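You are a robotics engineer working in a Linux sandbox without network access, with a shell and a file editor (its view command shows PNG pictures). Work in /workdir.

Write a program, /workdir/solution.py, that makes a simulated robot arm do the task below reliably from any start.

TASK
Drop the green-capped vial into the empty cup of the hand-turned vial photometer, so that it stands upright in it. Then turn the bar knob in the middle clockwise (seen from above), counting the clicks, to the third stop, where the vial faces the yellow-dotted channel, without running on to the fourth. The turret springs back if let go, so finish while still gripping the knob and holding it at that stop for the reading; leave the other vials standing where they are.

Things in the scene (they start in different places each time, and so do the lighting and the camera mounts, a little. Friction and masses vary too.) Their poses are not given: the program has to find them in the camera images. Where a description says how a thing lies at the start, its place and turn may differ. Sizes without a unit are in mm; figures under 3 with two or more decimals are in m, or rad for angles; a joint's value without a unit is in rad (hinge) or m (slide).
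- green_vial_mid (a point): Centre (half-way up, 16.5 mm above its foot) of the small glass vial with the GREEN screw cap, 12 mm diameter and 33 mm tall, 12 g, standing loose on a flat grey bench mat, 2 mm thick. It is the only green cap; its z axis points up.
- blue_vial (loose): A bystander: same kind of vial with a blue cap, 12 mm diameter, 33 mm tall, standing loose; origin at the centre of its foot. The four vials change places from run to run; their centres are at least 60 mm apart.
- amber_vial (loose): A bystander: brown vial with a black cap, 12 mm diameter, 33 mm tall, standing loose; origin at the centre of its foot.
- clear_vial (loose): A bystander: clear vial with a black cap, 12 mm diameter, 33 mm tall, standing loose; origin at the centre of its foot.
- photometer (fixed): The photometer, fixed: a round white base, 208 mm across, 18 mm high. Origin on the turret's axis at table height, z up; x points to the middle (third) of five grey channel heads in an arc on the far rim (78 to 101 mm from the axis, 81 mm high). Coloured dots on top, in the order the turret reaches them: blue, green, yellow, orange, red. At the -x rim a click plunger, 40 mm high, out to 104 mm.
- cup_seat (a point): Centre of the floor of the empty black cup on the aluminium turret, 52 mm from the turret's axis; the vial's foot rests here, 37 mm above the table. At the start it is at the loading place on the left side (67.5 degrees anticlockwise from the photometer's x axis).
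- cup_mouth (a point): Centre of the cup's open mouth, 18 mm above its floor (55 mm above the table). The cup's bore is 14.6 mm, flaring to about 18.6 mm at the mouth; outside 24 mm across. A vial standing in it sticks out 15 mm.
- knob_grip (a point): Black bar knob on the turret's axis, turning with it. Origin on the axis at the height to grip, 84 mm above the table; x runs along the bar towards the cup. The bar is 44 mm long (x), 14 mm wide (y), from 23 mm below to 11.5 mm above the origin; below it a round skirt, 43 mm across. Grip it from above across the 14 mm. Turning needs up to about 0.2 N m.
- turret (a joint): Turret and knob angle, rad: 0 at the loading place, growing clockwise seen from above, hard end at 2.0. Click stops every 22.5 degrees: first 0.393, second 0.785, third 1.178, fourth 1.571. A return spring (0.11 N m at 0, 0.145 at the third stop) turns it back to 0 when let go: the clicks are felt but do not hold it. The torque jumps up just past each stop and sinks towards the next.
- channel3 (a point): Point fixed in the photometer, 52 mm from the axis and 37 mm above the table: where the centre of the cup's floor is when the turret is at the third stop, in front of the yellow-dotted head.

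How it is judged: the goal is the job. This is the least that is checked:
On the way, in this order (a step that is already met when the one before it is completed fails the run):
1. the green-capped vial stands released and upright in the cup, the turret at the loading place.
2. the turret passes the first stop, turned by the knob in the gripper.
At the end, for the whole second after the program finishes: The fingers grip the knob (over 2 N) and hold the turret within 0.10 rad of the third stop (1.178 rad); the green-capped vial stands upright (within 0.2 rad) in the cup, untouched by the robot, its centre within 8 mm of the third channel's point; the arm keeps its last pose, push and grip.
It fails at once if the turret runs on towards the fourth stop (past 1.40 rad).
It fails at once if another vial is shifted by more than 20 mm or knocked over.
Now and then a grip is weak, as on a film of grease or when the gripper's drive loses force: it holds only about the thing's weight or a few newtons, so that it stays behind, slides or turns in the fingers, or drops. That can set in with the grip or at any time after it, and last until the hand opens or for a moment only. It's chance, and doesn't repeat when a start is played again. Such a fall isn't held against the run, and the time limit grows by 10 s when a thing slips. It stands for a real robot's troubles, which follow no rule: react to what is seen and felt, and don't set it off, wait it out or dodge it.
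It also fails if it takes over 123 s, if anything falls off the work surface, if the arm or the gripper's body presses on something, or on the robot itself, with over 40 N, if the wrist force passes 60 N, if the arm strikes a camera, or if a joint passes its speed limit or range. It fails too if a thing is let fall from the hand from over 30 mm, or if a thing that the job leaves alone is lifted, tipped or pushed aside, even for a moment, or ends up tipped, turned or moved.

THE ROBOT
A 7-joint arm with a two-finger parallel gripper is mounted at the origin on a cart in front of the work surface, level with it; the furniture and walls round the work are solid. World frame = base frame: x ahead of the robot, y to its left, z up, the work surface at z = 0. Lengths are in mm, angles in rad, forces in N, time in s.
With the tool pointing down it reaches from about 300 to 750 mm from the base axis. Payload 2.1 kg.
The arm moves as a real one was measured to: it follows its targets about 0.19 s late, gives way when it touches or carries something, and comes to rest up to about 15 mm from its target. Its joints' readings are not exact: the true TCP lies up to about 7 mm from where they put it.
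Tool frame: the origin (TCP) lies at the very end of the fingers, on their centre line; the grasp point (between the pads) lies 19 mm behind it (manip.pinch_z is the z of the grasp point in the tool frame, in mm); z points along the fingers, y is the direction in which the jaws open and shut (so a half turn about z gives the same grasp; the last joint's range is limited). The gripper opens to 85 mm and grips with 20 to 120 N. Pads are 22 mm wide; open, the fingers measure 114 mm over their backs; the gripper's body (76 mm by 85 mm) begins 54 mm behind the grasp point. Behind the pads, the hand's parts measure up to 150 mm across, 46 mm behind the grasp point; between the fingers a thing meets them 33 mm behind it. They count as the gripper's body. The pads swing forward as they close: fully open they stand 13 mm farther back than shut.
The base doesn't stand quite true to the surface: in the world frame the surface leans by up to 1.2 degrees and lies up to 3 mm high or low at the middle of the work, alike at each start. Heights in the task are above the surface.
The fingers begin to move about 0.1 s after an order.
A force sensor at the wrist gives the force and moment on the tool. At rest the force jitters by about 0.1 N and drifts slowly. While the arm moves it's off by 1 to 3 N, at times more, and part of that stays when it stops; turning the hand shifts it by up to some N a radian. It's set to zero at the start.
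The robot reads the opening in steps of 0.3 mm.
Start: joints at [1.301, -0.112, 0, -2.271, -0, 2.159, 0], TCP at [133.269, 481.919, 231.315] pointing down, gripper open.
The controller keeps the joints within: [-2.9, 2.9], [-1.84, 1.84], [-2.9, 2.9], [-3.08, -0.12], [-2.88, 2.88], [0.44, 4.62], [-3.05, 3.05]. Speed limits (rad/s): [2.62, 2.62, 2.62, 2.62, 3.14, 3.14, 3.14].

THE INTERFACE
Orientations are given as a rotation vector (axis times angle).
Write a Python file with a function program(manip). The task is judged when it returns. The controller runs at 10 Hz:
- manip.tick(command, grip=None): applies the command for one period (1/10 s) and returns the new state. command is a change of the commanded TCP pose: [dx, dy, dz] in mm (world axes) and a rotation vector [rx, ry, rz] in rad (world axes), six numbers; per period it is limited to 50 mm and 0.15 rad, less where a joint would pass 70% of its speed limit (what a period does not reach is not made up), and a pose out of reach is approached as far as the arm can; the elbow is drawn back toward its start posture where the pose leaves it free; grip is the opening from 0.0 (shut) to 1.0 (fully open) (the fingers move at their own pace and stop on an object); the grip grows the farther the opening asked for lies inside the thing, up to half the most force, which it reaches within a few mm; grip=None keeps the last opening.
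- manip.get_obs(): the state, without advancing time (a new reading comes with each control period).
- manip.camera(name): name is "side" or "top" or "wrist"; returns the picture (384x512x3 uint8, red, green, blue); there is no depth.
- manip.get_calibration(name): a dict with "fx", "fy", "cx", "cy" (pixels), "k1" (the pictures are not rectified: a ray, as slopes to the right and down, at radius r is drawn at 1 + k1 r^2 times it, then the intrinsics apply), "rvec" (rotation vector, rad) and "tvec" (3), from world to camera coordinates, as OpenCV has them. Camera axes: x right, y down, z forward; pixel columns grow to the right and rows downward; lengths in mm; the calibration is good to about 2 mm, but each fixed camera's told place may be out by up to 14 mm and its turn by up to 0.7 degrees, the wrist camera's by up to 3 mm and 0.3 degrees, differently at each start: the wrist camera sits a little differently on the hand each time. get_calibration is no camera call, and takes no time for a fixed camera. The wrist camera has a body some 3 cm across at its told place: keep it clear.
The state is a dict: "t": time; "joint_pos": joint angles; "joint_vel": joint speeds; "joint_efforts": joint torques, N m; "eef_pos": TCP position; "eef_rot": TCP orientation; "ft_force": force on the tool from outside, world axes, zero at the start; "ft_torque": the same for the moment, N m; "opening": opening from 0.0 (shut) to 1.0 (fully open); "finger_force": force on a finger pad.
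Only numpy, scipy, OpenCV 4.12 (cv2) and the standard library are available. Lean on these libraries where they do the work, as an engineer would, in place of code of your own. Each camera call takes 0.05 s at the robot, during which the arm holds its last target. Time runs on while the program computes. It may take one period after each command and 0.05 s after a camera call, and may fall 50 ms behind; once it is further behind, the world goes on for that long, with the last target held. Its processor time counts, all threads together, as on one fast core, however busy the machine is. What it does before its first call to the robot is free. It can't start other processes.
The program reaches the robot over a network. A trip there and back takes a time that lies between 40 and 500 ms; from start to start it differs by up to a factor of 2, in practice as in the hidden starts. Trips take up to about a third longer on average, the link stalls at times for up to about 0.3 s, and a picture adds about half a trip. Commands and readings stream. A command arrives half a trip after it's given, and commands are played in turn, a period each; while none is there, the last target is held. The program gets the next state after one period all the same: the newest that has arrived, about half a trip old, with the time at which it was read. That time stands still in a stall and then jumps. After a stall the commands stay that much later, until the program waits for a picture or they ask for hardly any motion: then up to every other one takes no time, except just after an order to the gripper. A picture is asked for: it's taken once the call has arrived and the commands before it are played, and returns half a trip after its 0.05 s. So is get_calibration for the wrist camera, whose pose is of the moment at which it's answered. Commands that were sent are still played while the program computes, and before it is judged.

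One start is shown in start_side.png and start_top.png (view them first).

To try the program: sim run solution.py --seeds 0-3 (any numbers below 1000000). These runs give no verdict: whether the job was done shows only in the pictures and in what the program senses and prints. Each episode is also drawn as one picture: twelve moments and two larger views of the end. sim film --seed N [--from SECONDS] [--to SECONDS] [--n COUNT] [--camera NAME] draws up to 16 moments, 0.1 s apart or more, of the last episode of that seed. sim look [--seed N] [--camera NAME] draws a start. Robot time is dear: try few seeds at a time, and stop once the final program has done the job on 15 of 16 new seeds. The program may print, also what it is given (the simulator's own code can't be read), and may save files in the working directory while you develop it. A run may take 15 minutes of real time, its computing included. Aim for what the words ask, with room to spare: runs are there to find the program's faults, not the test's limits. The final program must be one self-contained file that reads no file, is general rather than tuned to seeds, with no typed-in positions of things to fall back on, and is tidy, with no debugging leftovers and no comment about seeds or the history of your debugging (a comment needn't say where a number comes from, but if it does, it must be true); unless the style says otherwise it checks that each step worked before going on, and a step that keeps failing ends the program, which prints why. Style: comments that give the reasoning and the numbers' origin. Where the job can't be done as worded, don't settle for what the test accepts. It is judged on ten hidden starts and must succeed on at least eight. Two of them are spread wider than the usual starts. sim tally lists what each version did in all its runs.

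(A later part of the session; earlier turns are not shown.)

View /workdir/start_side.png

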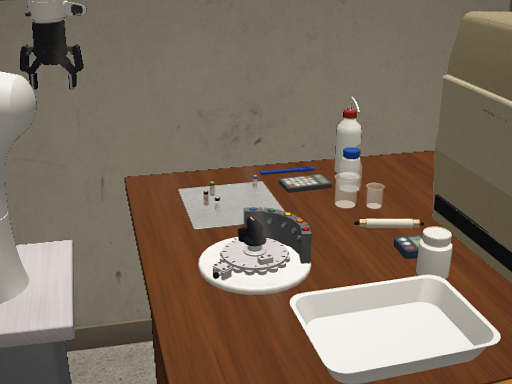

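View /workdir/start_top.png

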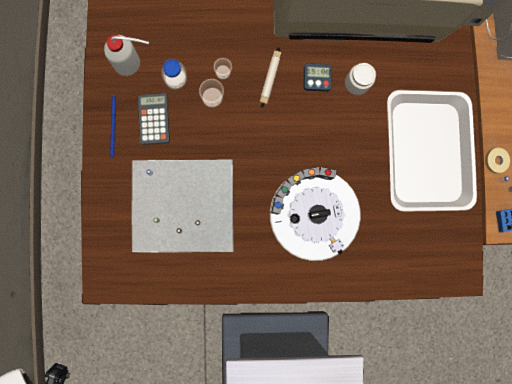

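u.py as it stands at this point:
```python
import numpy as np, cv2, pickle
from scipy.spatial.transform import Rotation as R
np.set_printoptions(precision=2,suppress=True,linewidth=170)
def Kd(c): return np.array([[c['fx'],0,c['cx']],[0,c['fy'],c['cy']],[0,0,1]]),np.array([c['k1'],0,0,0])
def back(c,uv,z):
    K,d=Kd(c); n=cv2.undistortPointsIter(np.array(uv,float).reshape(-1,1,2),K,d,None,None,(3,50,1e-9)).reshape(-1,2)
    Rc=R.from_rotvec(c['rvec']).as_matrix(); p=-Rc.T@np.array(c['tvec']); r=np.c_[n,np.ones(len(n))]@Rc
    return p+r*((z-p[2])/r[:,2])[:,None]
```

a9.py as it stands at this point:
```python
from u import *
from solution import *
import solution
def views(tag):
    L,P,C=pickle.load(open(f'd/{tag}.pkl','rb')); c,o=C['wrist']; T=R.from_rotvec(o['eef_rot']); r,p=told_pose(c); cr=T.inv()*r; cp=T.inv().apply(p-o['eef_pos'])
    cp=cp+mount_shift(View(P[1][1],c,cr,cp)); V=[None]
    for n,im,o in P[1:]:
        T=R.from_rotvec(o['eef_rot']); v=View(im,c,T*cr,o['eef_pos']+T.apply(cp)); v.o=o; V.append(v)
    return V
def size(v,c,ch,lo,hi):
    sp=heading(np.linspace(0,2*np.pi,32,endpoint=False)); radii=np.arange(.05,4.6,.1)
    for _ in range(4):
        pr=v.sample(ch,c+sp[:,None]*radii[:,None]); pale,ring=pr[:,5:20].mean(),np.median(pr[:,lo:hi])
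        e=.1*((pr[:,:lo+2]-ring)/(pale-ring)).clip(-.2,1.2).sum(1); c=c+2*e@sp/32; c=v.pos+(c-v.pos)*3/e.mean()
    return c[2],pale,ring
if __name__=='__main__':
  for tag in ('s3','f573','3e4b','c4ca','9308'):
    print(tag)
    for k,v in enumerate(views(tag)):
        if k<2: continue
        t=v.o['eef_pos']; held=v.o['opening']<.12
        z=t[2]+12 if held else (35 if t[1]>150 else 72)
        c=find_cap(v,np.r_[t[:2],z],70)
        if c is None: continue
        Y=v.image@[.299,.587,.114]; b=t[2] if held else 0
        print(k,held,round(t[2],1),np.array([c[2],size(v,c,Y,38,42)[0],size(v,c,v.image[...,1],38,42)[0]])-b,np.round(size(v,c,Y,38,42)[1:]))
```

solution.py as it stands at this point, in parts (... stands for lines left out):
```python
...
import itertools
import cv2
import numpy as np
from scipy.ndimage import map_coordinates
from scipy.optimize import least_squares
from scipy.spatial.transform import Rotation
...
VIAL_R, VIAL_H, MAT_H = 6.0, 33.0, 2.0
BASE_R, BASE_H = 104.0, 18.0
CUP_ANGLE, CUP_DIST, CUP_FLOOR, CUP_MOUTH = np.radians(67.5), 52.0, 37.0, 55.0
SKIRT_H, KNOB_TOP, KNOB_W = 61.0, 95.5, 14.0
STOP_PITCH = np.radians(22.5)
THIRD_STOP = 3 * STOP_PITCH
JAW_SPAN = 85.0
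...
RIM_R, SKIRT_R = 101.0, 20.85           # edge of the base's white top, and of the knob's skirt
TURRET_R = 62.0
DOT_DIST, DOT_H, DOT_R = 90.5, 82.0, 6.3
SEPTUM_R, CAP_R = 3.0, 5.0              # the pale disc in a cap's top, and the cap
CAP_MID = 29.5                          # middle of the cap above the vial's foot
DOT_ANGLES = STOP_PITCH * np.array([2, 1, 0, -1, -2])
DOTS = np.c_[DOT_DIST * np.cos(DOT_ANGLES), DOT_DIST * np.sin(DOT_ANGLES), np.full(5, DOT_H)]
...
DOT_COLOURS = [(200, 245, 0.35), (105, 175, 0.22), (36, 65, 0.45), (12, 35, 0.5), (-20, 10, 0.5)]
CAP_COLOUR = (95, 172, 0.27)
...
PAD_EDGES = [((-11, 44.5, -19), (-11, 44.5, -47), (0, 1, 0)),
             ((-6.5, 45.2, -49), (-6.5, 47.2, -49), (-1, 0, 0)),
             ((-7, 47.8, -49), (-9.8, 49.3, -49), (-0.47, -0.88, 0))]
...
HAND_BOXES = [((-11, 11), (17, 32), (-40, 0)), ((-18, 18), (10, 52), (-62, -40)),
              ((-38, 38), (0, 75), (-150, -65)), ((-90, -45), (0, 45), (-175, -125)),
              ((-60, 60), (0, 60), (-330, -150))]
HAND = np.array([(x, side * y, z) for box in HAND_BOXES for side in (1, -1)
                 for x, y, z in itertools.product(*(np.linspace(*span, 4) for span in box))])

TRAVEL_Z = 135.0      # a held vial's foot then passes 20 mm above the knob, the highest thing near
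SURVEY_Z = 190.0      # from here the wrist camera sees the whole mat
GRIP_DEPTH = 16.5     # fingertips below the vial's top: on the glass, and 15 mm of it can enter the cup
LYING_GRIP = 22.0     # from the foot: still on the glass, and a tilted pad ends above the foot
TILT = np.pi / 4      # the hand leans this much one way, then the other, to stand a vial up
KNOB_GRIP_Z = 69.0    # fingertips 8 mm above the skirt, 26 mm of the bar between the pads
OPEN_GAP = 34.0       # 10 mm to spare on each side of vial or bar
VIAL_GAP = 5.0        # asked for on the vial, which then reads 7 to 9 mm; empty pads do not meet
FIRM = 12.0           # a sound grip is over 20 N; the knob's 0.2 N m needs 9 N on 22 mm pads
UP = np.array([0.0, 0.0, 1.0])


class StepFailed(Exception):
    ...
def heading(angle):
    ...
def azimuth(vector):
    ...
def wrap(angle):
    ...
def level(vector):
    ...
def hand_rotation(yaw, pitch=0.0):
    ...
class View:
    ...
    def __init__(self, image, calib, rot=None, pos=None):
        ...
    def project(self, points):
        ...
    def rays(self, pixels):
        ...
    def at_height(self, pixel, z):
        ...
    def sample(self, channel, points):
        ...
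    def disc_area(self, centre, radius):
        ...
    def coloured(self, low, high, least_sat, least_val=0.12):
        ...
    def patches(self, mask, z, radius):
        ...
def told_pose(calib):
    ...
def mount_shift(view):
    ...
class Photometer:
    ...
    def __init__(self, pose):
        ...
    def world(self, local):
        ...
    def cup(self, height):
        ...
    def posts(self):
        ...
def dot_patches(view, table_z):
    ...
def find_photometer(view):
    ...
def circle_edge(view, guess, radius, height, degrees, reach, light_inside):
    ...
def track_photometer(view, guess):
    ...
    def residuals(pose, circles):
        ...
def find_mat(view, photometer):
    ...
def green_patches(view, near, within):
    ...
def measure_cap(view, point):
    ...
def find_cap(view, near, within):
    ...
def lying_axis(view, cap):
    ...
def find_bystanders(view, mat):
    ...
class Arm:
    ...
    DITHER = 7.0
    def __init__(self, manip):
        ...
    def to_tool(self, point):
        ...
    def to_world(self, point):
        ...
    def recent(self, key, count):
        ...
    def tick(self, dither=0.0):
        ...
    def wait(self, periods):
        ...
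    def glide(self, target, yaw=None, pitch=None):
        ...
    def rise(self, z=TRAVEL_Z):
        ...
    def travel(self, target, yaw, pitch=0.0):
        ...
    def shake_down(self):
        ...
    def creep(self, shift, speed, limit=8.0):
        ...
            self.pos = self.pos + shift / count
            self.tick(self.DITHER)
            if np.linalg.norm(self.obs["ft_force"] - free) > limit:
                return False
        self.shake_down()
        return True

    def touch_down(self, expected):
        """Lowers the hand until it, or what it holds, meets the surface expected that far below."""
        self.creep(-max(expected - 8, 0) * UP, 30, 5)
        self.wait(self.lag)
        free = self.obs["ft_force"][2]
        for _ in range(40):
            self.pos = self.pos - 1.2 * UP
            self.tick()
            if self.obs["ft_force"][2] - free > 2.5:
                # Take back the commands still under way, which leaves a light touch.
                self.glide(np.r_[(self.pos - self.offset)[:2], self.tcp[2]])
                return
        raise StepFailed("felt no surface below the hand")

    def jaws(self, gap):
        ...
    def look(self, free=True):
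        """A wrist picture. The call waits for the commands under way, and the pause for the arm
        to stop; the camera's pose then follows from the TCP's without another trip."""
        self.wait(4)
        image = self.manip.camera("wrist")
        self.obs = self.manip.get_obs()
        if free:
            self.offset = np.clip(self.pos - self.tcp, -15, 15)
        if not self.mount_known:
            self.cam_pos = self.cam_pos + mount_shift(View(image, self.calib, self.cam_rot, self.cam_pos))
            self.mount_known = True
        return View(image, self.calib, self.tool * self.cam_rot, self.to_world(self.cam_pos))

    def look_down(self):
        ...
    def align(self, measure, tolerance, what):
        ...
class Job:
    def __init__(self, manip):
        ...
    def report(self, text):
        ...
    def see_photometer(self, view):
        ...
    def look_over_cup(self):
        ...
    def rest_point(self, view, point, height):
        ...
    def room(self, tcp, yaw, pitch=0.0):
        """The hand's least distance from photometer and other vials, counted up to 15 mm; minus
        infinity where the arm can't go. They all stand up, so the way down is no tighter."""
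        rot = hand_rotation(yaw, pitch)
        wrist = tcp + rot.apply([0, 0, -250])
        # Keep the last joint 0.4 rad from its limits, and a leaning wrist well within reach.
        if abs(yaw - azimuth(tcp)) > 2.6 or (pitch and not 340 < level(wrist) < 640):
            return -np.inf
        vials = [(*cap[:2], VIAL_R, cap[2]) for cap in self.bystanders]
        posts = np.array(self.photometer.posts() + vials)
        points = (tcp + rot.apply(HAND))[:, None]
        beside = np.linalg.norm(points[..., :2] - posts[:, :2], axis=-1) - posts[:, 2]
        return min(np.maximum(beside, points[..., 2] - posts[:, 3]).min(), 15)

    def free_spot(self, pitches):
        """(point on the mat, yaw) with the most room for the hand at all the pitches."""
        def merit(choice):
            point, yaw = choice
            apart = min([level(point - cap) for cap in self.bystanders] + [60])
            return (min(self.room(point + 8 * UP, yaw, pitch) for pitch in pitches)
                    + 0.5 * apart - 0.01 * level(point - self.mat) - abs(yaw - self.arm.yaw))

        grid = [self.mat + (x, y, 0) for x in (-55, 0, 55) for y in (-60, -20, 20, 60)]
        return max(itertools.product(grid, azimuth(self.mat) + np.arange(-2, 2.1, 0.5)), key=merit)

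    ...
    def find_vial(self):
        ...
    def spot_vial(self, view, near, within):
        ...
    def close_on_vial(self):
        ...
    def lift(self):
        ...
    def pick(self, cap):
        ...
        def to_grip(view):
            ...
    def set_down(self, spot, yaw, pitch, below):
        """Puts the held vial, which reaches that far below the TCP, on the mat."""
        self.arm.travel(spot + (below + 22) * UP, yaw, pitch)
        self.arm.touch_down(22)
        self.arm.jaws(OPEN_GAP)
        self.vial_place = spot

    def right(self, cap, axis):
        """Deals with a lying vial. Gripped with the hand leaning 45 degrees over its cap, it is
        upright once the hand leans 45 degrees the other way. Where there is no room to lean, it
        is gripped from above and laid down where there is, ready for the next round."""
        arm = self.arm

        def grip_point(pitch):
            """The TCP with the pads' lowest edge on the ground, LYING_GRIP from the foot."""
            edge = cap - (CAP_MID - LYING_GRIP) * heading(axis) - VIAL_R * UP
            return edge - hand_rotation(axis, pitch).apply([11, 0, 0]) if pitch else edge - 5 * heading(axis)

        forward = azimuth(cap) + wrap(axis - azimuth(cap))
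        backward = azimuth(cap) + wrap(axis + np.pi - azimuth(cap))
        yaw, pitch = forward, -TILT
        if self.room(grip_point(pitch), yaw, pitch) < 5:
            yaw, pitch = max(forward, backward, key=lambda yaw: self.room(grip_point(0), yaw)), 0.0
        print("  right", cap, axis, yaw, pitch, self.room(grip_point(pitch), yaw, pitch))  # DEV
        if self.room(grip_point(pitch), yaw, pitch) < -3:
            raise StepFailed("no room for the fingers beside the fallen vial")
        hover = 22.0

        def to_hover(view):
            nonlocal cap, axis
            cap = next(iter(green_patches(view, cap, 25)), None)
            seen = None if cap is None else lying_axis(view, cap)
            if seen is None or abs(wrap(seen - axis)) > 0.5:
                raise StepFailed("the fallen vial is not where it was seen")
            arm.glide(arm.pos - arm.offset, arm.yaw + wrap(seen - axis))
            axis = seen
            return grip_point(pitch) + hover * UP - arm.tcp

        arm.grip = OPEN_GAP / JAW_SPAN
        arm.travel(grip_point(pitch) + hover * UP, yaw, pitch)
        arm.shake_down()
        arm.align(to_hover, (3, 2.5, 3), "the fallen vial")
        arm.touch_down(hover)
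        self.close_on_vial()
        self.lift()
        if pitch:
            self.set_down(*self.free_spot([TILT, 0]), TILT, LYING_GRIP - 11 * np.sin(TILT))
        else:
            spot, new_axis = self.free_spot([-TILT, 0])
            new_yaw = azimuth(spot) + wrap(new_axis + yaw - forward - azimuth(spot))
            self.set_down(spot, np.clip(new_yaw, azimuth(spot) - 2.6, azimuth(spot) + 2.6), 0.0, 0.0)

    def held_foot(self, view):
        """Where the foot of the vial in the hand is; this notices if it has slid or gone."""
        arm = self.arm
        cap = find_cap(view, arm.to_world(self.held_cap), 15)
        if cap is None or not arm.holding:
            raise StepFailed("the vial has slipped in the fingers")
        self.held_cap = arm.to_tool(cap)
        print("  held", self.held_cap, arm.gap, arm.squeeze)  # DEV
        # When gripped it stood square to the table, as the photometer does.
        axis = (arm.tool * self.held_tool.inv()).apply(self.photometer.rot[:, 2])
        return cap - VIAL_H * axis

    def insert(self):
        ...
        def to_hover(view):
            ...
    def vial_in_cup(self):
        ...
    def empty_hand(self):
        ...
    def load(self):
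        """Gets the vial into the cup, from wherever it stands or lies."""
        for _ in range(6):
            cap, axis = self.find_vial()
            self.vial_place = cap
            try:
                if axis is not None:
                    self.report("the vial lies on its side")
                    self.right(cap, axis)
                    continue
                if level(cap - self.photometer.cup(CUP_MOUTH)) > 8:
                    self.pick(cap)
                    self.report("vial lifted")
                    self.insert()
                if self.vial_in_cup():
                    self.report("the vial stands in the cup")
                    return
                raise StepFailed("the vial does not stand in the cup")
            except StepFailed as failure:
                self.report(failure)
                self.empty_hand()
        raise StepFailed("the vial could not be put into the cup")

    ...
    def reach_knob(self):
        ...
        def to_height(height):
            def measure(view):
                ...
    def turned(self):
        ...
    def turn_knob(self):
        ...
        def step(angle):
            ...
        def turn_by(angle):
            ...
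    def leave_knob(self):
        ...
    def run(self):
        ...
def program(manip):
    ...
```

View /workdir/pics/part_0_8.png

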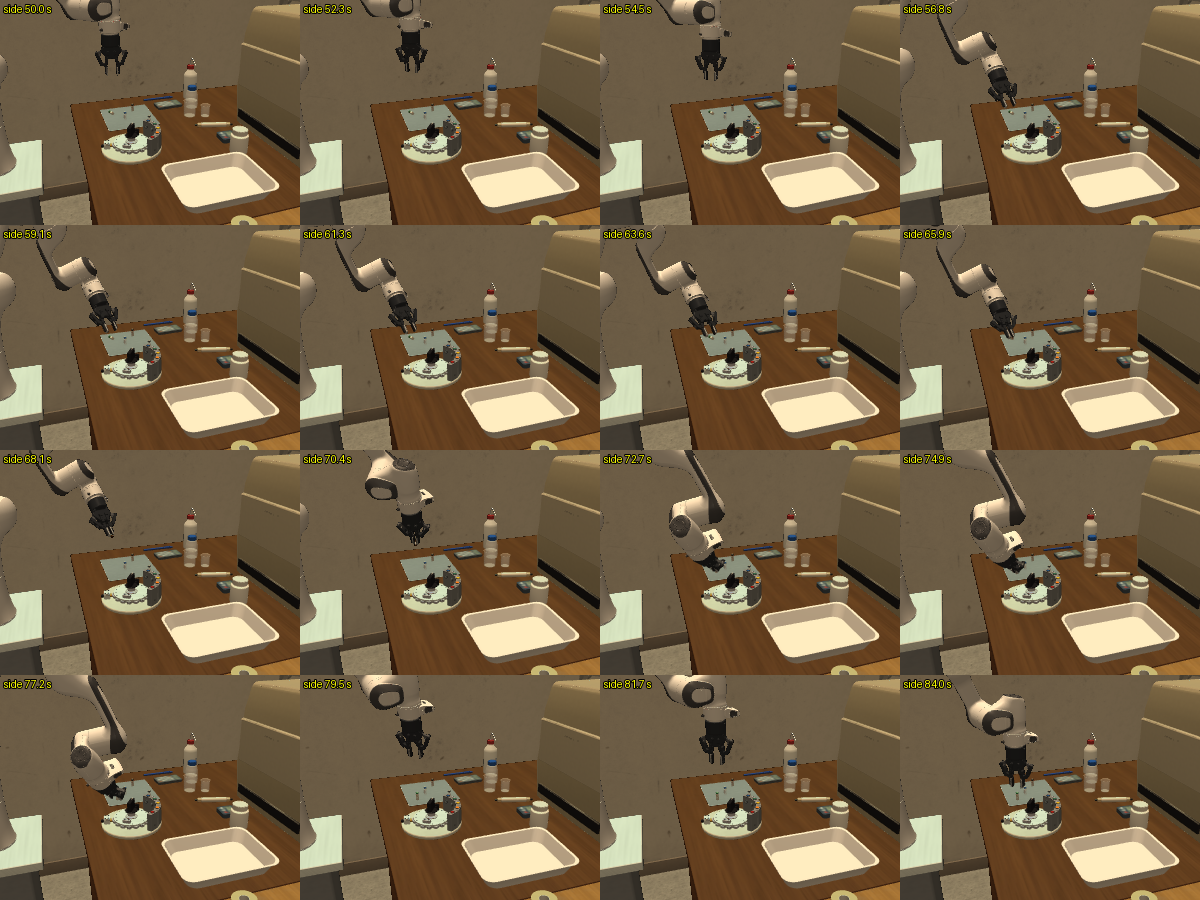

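```bash
cd /workdir; python3 - <<'E'
s=open('solution.py').read()
def rep(a,b):
    global s
    assert s.count(a)==1,a
    s=s.replace(a,b)
a=s.index("    def touch_down"); b=s.index("    def jaws(")
s=s[:a]+'''    def touch_down(self, expected):
        """Lowers the resting hand until it, or what it holds, meets the surface expected that far below."""
        if self.creep(-(expected + 30) * UP, 16, 3.5):
            raise StepFailed("felt no surface below the hand")
        # Take back the commands still under way, which leaves a light touch.
        self.glide(np.r_[(self.pos - self.offset)[:2], self.tcp[2]])

'''+s[b:]
rep('''            self.offset = np.clip(self.pos - self.tcp, -15, 15)
''','''            self.offset = np.clip(self.pos - self.tcp, -25, 25)
            # Friction leaves up to 0.025 rad. More is a turn that the controller cut short at a
            # joint's speed limit and does not make up, so the next command asks for it again.
            if 0.04 < (self.sent_rot * self.tool.inv()).magnitude() < 0.15:
                self.sent_rot = self.tool
''')
rep('''        # Keep the last joint 0.4 rad from its limits, and a leaning wrist well within reach.
        if abs(yaw - azimuth(tcp)) > 2.6 or (pitch and not 340 < level(wrist) < 640):
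            return -np.inf
''','''        if abs(yaw - azimuth(tcp)) > YAW_RANGE:
            return -np.inf
        # Leaning towards the robot stretches the wrist into its singular pose; leaning away ends
        # at the arm's reach, and at the tall bottles behind the mat.
        if pitch and not (level(tcp) - 30 < level(wrist) < 700 and wrist[0] < self.mat[0] + 170):
            return -np.inf
''')
rep("KNOB_GRIP_Z = 69.0 ","YAW_RANGE = 2.6       # from straight out; keeps the last joint 0.4 rad from its limits\nKNOB_GRIP_Z = 69.0 ")
rep('''        self.arm.touch_down(22)
''','''        self.arm.wait(self.arm.lag + 2)
        self.arm.touch_down(22)
''')
a=s.index("        if pitch:\n            self.set_down"); b=s.index("    def held_foot")
s=s[:a]+'''        if pitch:
            spot, yaw = self.free_spot([TILT, 0])
            self.set_down(spot, yaw, TILT, LYING_GRIP - 11 * np.sin(TILT))
            return spot + VIAL_H * UP, None
        # Gripped the other way round, the hand must end half a turn from the vial's new heading.
        flip = yaw - forward
        spot, axis = self.free_spot([-TILT, 0])
        self.set_down(spot, azimuth(spot) + wrap(axis + flip - azimuth(spot)), 0.0, 0.0)
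        return spot + (CAP_MID - VIAL_H / 2) * heading(axis) + VIAL_R * UP, axis

'''+s[b:]
rep('''is gripped from above and laid down where there is, ready for the next round."""''','''is gripped from above and laid down where there is. Returns its new state, like find_vial."""''')
rep('''            """The TCP with the pads' lowest edge on the ground, LYING_GRIP from the foot."""
            edge = cap - (CAP_MID - LYING_GRIP) * heading(axis) - VIAL_R * UP
            return edge - hand_rotation(axis, pitch).apply([11, 0, 0]) if pitch else edge - 5 * heading(axis)
''','''            """The TCP with the 22 mm wide pads on the ground: from above at the vial's middle,
            leaning with their low corner LYING_GRIP from its foot."""
            foot = cap - CAP_MID * heading(axis) - VIAL_R * UP
            if pitch:
                return foot + LYING_GRIP * heading(axis) - hand_rotation(axis, pitch).apply([11, 0, 0])
            return foot + VIAL_H / 2 * heading(axis)
''')
rep('''        for _ in range(6):
            cap, axis = self.find_vial()
            self.vial_place = cap
            try:
                if axis is not None:
                    self.report("the vial lies on its side")
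                    self.right(cap, axis)
                    continue
''','''        for _ in range(4):
            cap, axis = self.find_vial()
            self.vial_place = cap
            try:
                for _ in range(3):
                    if axis is not None:
                        self.report("the vial lies on its side")
                        cap, axis = self.right(cap, axis)
                if axis is not None:
                    raise StepFailed("no room to stand the vial up")
''')
rep("azimuth(self.mat) + np.arange(-2, 2.1, 0.5)), key=merit)","azimuth(self.mat) + np.array([-2, -1.6, -1.2, 0, 1.2, 1.6, 2])\n        return max(itertools.product(grid, yaws), key=merit)")
rep("        return max(itertools.product(grid, azimuth","        yaws = azimuth")
open('solution.py','w').write(s)
E
(cat solution.py log.py drop.py; echo DROP_AT=20) > dev.py; sim run dev.py --seeds 10-11 | grep -v '  phot\|  held';(cat solution.py log.py drop.py; echo DROP_AT=30) > dev.py; sim run dev.py --seeds 12-13 | grep -v '  phot\|  held'
```

```text
seed 10: stopped at 123.01 s: out of time (123.01 s)
  peaks (forces smoothed over 0.04 s; joint_speed as a share of its limit): {'wrist_N': 11.35, 'joint_speed': 0.56}
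  printed:
    TAG ec72
      others [array([482.95, 165.84,  35.  ]), array([560.45, 215.93,  35.  ]), array([536.32, 328.17,  35.  ])]
      yaw 0.0 15
      cap [500.3  238.39  32.61]
      cap [500.41 237.63  33.09]
      align the vial 10.6 [-1.23  0.62  2.3 ]
      cap [500.14 237.95  33.21]
      align the vial 12.4 [-0.38  0.29  0.03]
      grip 11.384426229508195 0.4537595110014081
      13.7 s  weak grip on the vial (0 N), gripping again
      grip 8.472131147540985 59.13743868470192
      16.9 s  vial lifted
      19.2 s  the vial has slipped in the fingers
      25.0 s  the vial lies on its side
      right [535.39 231.15   8.  ] -2.8648441349696165 0.27674851862017674 0.0 -2.6774754183086067
      align the fallen vial 29.6 [-8.05 -5.98 -0.44]
      align the fallen vial 31.6 [-1.83  1.27 -3.55]
      align the fallen vial 33.5 [-1.33  1.83 -1.22]
      grip 5.030327868852459 0.1849198853597045
      37.0 s  no firm grip on the vial
      42.7 s  the vial lies on its side
      right [534.92 229.35   8.  ] -2.9009120246071274 0.24068062898266568 0.0 -2.7893142348750106
      align the fallen vial 47.2 [-3.18 -7.27  0.88]
      align the fallen vial 49.2 [ 0.09  1.32 -0.24]
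      grip 8.73688524590164 58.751135654747486
      62.5 s  the vial lies on its side
      right [446.99 252.92   8.  ] 1.6767719957644998 1.6767719957644995 -0.7853981633974483 15
      align the fallen vial 71.7 [4.3  0.66 2.67]
      align the fallen vial 73.6 [-0.53  1.01  0.38]
      grip 8.207377049180328 59.34280365239829
      yaw 0.0 15
      cap [448.68 290.73  32.73]
      cap [449.   290.27  32.77]
      align the vial 95.2 [ 1.01 -0.5   2.55]
      cap [448.64 290.6   32.93]
      align the vial 97.0 [ 0.71 -0.78  0.07]
      grip 11.384426229508195 0.573119418695569
      98.2 s  weak grip on the vial (1 N), gripping again
      grip 8.207377049180328 58.97997960448265
     101.7 s  vial lifted
      align the cup 107.1 [-1.85  2.69  2.74]
      align the cup 109.0 [-0.83  1.16  1.84]
      inserted [-0.24 -0.33  3.39] [ 0.04 -0.32 -0.19]
      seated [ 0.04  0.33 -2.67] [-0.19 -0.52 -0.  ]
     115.2 s  the vial stands in the cup
      align the knob 118.1 [1.33 2.64 2.14]
      align the knob 121.1 [1.19 1.7  2.6 ]
seed 11: ran (31.62 s, 0.06 s of it while the program computed)
  peaks (forces smoothed over 0.04 s; joint_speed as a share of its limit): {'wrist_N': 1.88, 'joint_speed': 0.19}
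  printed:
    TAG 1ae9
      others [array([425.65, 202.47,  35.  ]), array([550.19, 178.5 ,  35.  ]), array([566.77, 323.01,  35.  ])]
      yaw 0.0 15
      cap [558.69 228.16  33.64]
      cap [557.34 228.84  35.15]
      align the vial 11.6 [-0.04 -0.62  0.84]
      grip 8.207377049180328 58.632439970970154
      14.0 s  vial lifted
      16.9 s  the vial has slipped in the fingers
      21.4 s  the vial lies on its side
      right [539.4   13.18   8.  ] -1.0309359336186577 -1.0309359336186574 0.0 -12.46430026699906
      21.4 s  no room for the fingers beside the fallen vial
      25.4 s  the vial lies on its side
      right [538.22  12.91   8.  ] -1.0330533116368208 2.1085393419529717 0.0 -13.3922482554283
      25.4 s  no room for the fingers beside the fallen vial
      29.4 s  the vial lies on its side
      right [538.2   12.91   8.  ] -1.0352644014300947 -1.0352644014300945 0.0 -13.381411264773078
      29.4 s  no room for the fingers beside the fallen vial
    Stopped: the vial could not be put into the cup
seed 10 drawn, picture: /workdir/pics/film_16_10.png
seed 11 drawn, picture: /workdir/pics/film_16_11.png
2 run
seed 12: ran (35.58 s)
  peaks (forces smoothed over 0.04 s; joint_speed as a share of its limit): {'wrist_N': 1.93, 'joint_speed': 0.28}
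  printed:
    TAG 42ec
      others [array([432.9, 274.1,  35. ]), array([485.82, 217.64,  35.  ]), array([579.89, 230.68,  35.  ])]
      yaw 0.0 15
      cap [520.14 249.6   33.87]
      cap [519.18 250.64  33.99]
      align the vial 11.7 [ 0.38 -0.94  1.84]
      grip 8.207377049180328 58.616454005241394
      14.0 s  vial lifted
      17.0 s  the vial has slipped in the fingers
      25.2 s  the vial lies on its side
      right [706.33 -49.76  24.  ] 1.478065354051242 -1.6635272995385506 0.0 -18.999999999999996
      25.2 s  no room for the fingers beside the fallen vial
      29.3 s  the vial lies on its side
      right [705.5  -50.55  24.  ] 1.5105669560697863 -1.631025697520007 0.0 -18.999999999999996
      29.3 s  no room for the fingers beside the fallen vial
      33.4 s  the vial lies on its side
      right [705.44 -50.69  24.  ] 1.5034598673817419 -1.6381327862080508 0.0 -18.999999999999996
      33.4 s  no room for the fingers beside the fallen vial
    Stopped: the vial could not be put into the cup
seed 13: ran (36.55 s, 0.05 s of it while the program computed)
  peaks (forces smoothed over 0.04 s; joint_speed as a share of its limit): {'wrist_N': 1.67, 'joint_speed': 0.31}
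  printed:
    TAG 115c
      others [array([455.12, 215.25,  35.  ]), array([470.52, 311.97,  35.  ]), array([572.17, 307.15,  35.  ])]
      yaw 0.0 15
      cap [518.14 233.51  33.03]
      cap [516.97 234.77  34.1 ]
      align the vial 11.3 [ 1.11 -1.65  0.82]
      cap [517.26 234.49  33.72]
      align the vial 13.2 [ 0.03 -0.55  0.57]
      grip 8.207377049180328 58.86236518621445
      15.6 s  vial lifted
      18.4 s  the vial has slipped in the fingers
      26.7 s  the vial lies on its side
      right [718.01 -49.    24.  ] -1.8015392111984876 -1.8015392111984876 0.0 -16.373627458859946
      26.7 s  no room for the fingers beside the fallen vial
      30.7 s  the vial lies on its side
      right [717.35 -49.78  24.  ] -1.302891319073059 -1.302891319073059 0.0 -18.999999999999996
      30.7 s  no room for the fingers beside the fallen vial
      34.5 s  the vial lies on its side
      right [717.3  -49.87  24.  ] -1.2950839701094854 -1.2950839701094854 0.0 -18.999999999999996
      34.5 s  no room for the fingers beside the fallen vial
    Stopped: the vial could not be put into the cup
seed 12 drawn, picture: /workdir/pics/film_18_12.png
seed 13 drawn, picture: /workdir/pics/film_18_13.png
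2 run
```

```bash
cd /workdir; python3 -c "
from u import *
for tag,a,b in (('ec72',12.9,16),('ec72',97.5,99.5),('ec72',33.5,37.2),('35da',12.4,15)):
  L,P,C=pickle.load(open(f'd/{tag}.pkl','rb'))
  print([(round(o['t'],1),round(g*85),round(o['opening']*85,1),round(o['finger_force'],1),round(float(o['eef_pos'][2])),round(float(o['ft_force'][2]),1)) for c,g,o in L if a<o['t']<b])
A=[]
for tag,ks in (('ec72',(7,8,10,12)),('1ae9',(4,5,6,7)),('42ec',(4,5,6,8)),('115c',(5,6,7,9))):
  L,P,C=pickle.load(open(f'd/{tag}.pkl','rb')); A.append(np.hstack([P[k][1][...,::-1] for k in ks]))
cv2.imwrite('m.png',np.vstack(A))"
```

View /workdir/m.png

```text
[(12.9, 5, 29.4, 0.0, 17, -0.1), (13.0, 5, 25.7, 0.0, 17, -0.1), (13.1, 5, 8.5, 59.3, 17, 1.0), (13.2, 5, 8.5, 59.1, 17, 0.8), (13.3, 5, 8.7, 49.9, 17, 0.5), (13.4, 5, 11.4, 2.2, 17, 0.0), (13.5, 5, 11.4, 0.5, 17, -0.1), (13.6, 5, 11.4, 0.5, 17, 0.0), (13.7, 5, 11.4, 0.5, 17, 0.1), (13.8, 34, 11.4, 0.4, 17, 0.1), (13.9, 34, 11.4, 0.4, 17, 0.0), (14.0, 34, 11.4, 0.4, 17, 0.1), (14.1, 34, 11.4, 0.4, 17, 0.0), (14.2, 34, 11.4, 0.4, 17, 0.0), (14.3, 34, 24.6, 0.0, 17, 0.3), (14.4, 34, 33.9, 0.0, 17, 0.0), (14.5, 34, 33.9, 0.0, 17, -0.0), (14.6, 34, 33.9, 0.0, 17, -0.1), (14.7, 34, 33.9, 0.0, 17, -0.1), (14.8, 5, 33.9, 0.0, 17, -0.1), (14.9, 5, 33.9, 0.0, 17, -0.2), (15.0, 5, 33.9, 0.0, 17, -0.1), (15.1, 5, 33.9, 0.0, 17, 0.0), (15.2, 5, 33.9, 0.0, 17, -0.0), (15.3, 5, 24.4, 0.0, 17, -0.2), (15.4, 5, 8.7, 49.5, 17, 4.7), (15.5, 5, 8.5, 59.1, 17, 1.7), (15.6, 5, 8.5, 59.1, 17, 1.6), (15.7, 5, 8.5, 59.1, 17, 1.6), (15.8, 5, 8.5, 59.1, 17, 1.7), (15.9, 5, 8.5, 59.1, 17, 1.8)]
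[(97.6, 5, 22.0, 0.0, 17, 0.1), (97.7, 5, 8.2, 59.3, 17, 0.9), (97.8, 5, 8.2, 59.0, 17, 1.1), (97.9, 5, 8.7, 50.0, 17, 0.8), (98.0, 5, 11.1, 4.9, 17, 0.1), (98.1, 5, 11.4, 0.6, 17, 0.2), (98.2, 5, 11.4, 0.6, 17, 0.1), (98.2, 5, 11.4, 0.6, 17, 0.1), (98.4, 34, 11.4, 0.7, 17, 0.2), (98.5, 34, 11.4, 0.7, 17, 0.3), (98.6, 34, 11.4, 0.7, 17, 0.3), (98.7, 34, 11.4, 0.7, 17, 0.2), (98.8, 34, 11.4, 0.7, 17, 0.1), (98.9, 34, 17.2, 0.0, 17, 0.2), (99.0, 34, 32.8, 0.0, 17, 0.2), (99.1, 34, 33.9, 0.0, 17, 0.2), (99.2, 34, 33.9, 0.0, 17, 0.2), (99.3, 34, 33.9, 0.0, 17, 0.2), (99.4, 34, 33.9, 0.0, 17, 0.1)]
[(33.5, 34, 33.9, 0.0, 23, 0.2), (33.6, 34, 33.9, 0.0, 23, 0.0), (33.7, 34, 33.9, 0.0, 23, -0.1), (33.8, 34, 33.9, 0.0, 23, 0.0), (33.9, 34, 33.9, 0.0, 23, -0.0), (34.0, 34, 33.9, 0.0, 23, 0.0), (34.1, 34, 33.9, 0.0, 23, 0.5), (34.2, 34, 33.9, 0.0, 23, 0.7), (34.3, 34, 33.9, 0.0, 22, 0.2), (34.4, 34, 33.9, 0.0, 20, -0.1), (34.5, 34, 33.9, 0.0, 20, 0.1), (34.6, 34, 33.9, 0.0, 20, 0.2), (34.7, 34, 33.9, 0.0, 19, 0.1), (34.8, 34, 33.9, 0.0, 18, -0.5), (34.9, 34, 33.9, 0.0, 17, -0.2), (35.0, 34, 33.9, 0.0, 15, 0.2), (35.1, 34, 33.9, 0.0, 14, -0.4), (35.2, 34, 33.9, 0.0, 12, 0.5), (35.3, 34, 33.9, 1.1, 11, 1.9), (35.4, 34, 33.9, 1.3, 11, 2.3), (35.5, 34, 33.9, 2.4, 11, 4.9), (35.6, 34, 33.9, 1.6, 11, 3.5), (35.7, 34, 33.9, 1.8, 11, 3.9), (35.8, 34, 33.9, 3.0, 11, 5.8), (35.9, 34, 33.9, 4.8, 11, 9.3), (36.0, 5, 33.9, 3.2, 11, 6.5), (36.1, 5, 33.9, 2.9, 11, 5.9), (36.2, 5, 33.9, 2.5, 11, 5.1), (36.3, 5, 33.9, 1.4, 11, 2.9), (36.4, 5, 33.9, 0.4, 11, 1.0), (36.5, 5, 23.3, 0.3, 12, 0.6), (36.6, 5, 6.1, 0.7, 13, 1.7), (36.7, 5, 5.0, 0.1, 13, 0.4), (36.8, 5, 5.0, 0.2, 13, 0.3), (36.9, 5, 5.0, 0.2, 13, 0.3), (37.0, 5, 5.0, 0.2, 13, 0.3), (37.1, 5, 5.0, 0.2, 13, 0.4)]
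[(12.4, 5, 33.9, 0.0, 18, 0.0), (12.6, 5, 33.9, 0.0, 18, -0.0), (12.7, 5, 24.4, 0.0, 18, -0.1), (12.8, 5, 10.9, 5.1, 18, 0.5), (12.9, 5, 8.2, 58.6, 18, 0.7), (13.0, 5, 8.2, 58.6, 18, 0.6), (13.1, 5, 9.3, 31.9, 18, -0.1), (13.2, 5, 11.4, 0.4, 18, -0.2), (13.3, 5, 11.4, 0.4, 18, 0.0), (13.4, 5, 11.4, 0.5, 18, -0.1), (13.4, 5, 11.4, 0.5, 18, -0.0), (13.6, 34, 11.4, 0.5, 18, 0.0), (13.7, 34, 11.4, 0.5, 18, -0.0), (13.7, 34, 11.4, 0.5, 18, -0.1), (13.9, 34, 11.4, 0.5, 18, 0.0), (13.9, 34, 11.4, 0.5, 18, -0.1), (14.1, 34, 11.4, 0.5, 18, -0.1), (14.2, 34, 12.7, 0.0, 18, 0.0), (14.3, 34, 27.3, 0.0, 18, 0.1), (14.3, 34, 33.9, 0.0, 18, -0.0), (14.5, 34, 33.9, 0.0, 18, -0.2), (14.6, 34, 33.9, 0.0, 18, 0.1), (14.7, 34, 33.9, 0.0, 18, 0.0), (14.8, 5, 33.9, 0.0, 18, -0.1), (14.8, 5, 33.9, 0.0, 18, -0.1)]
```

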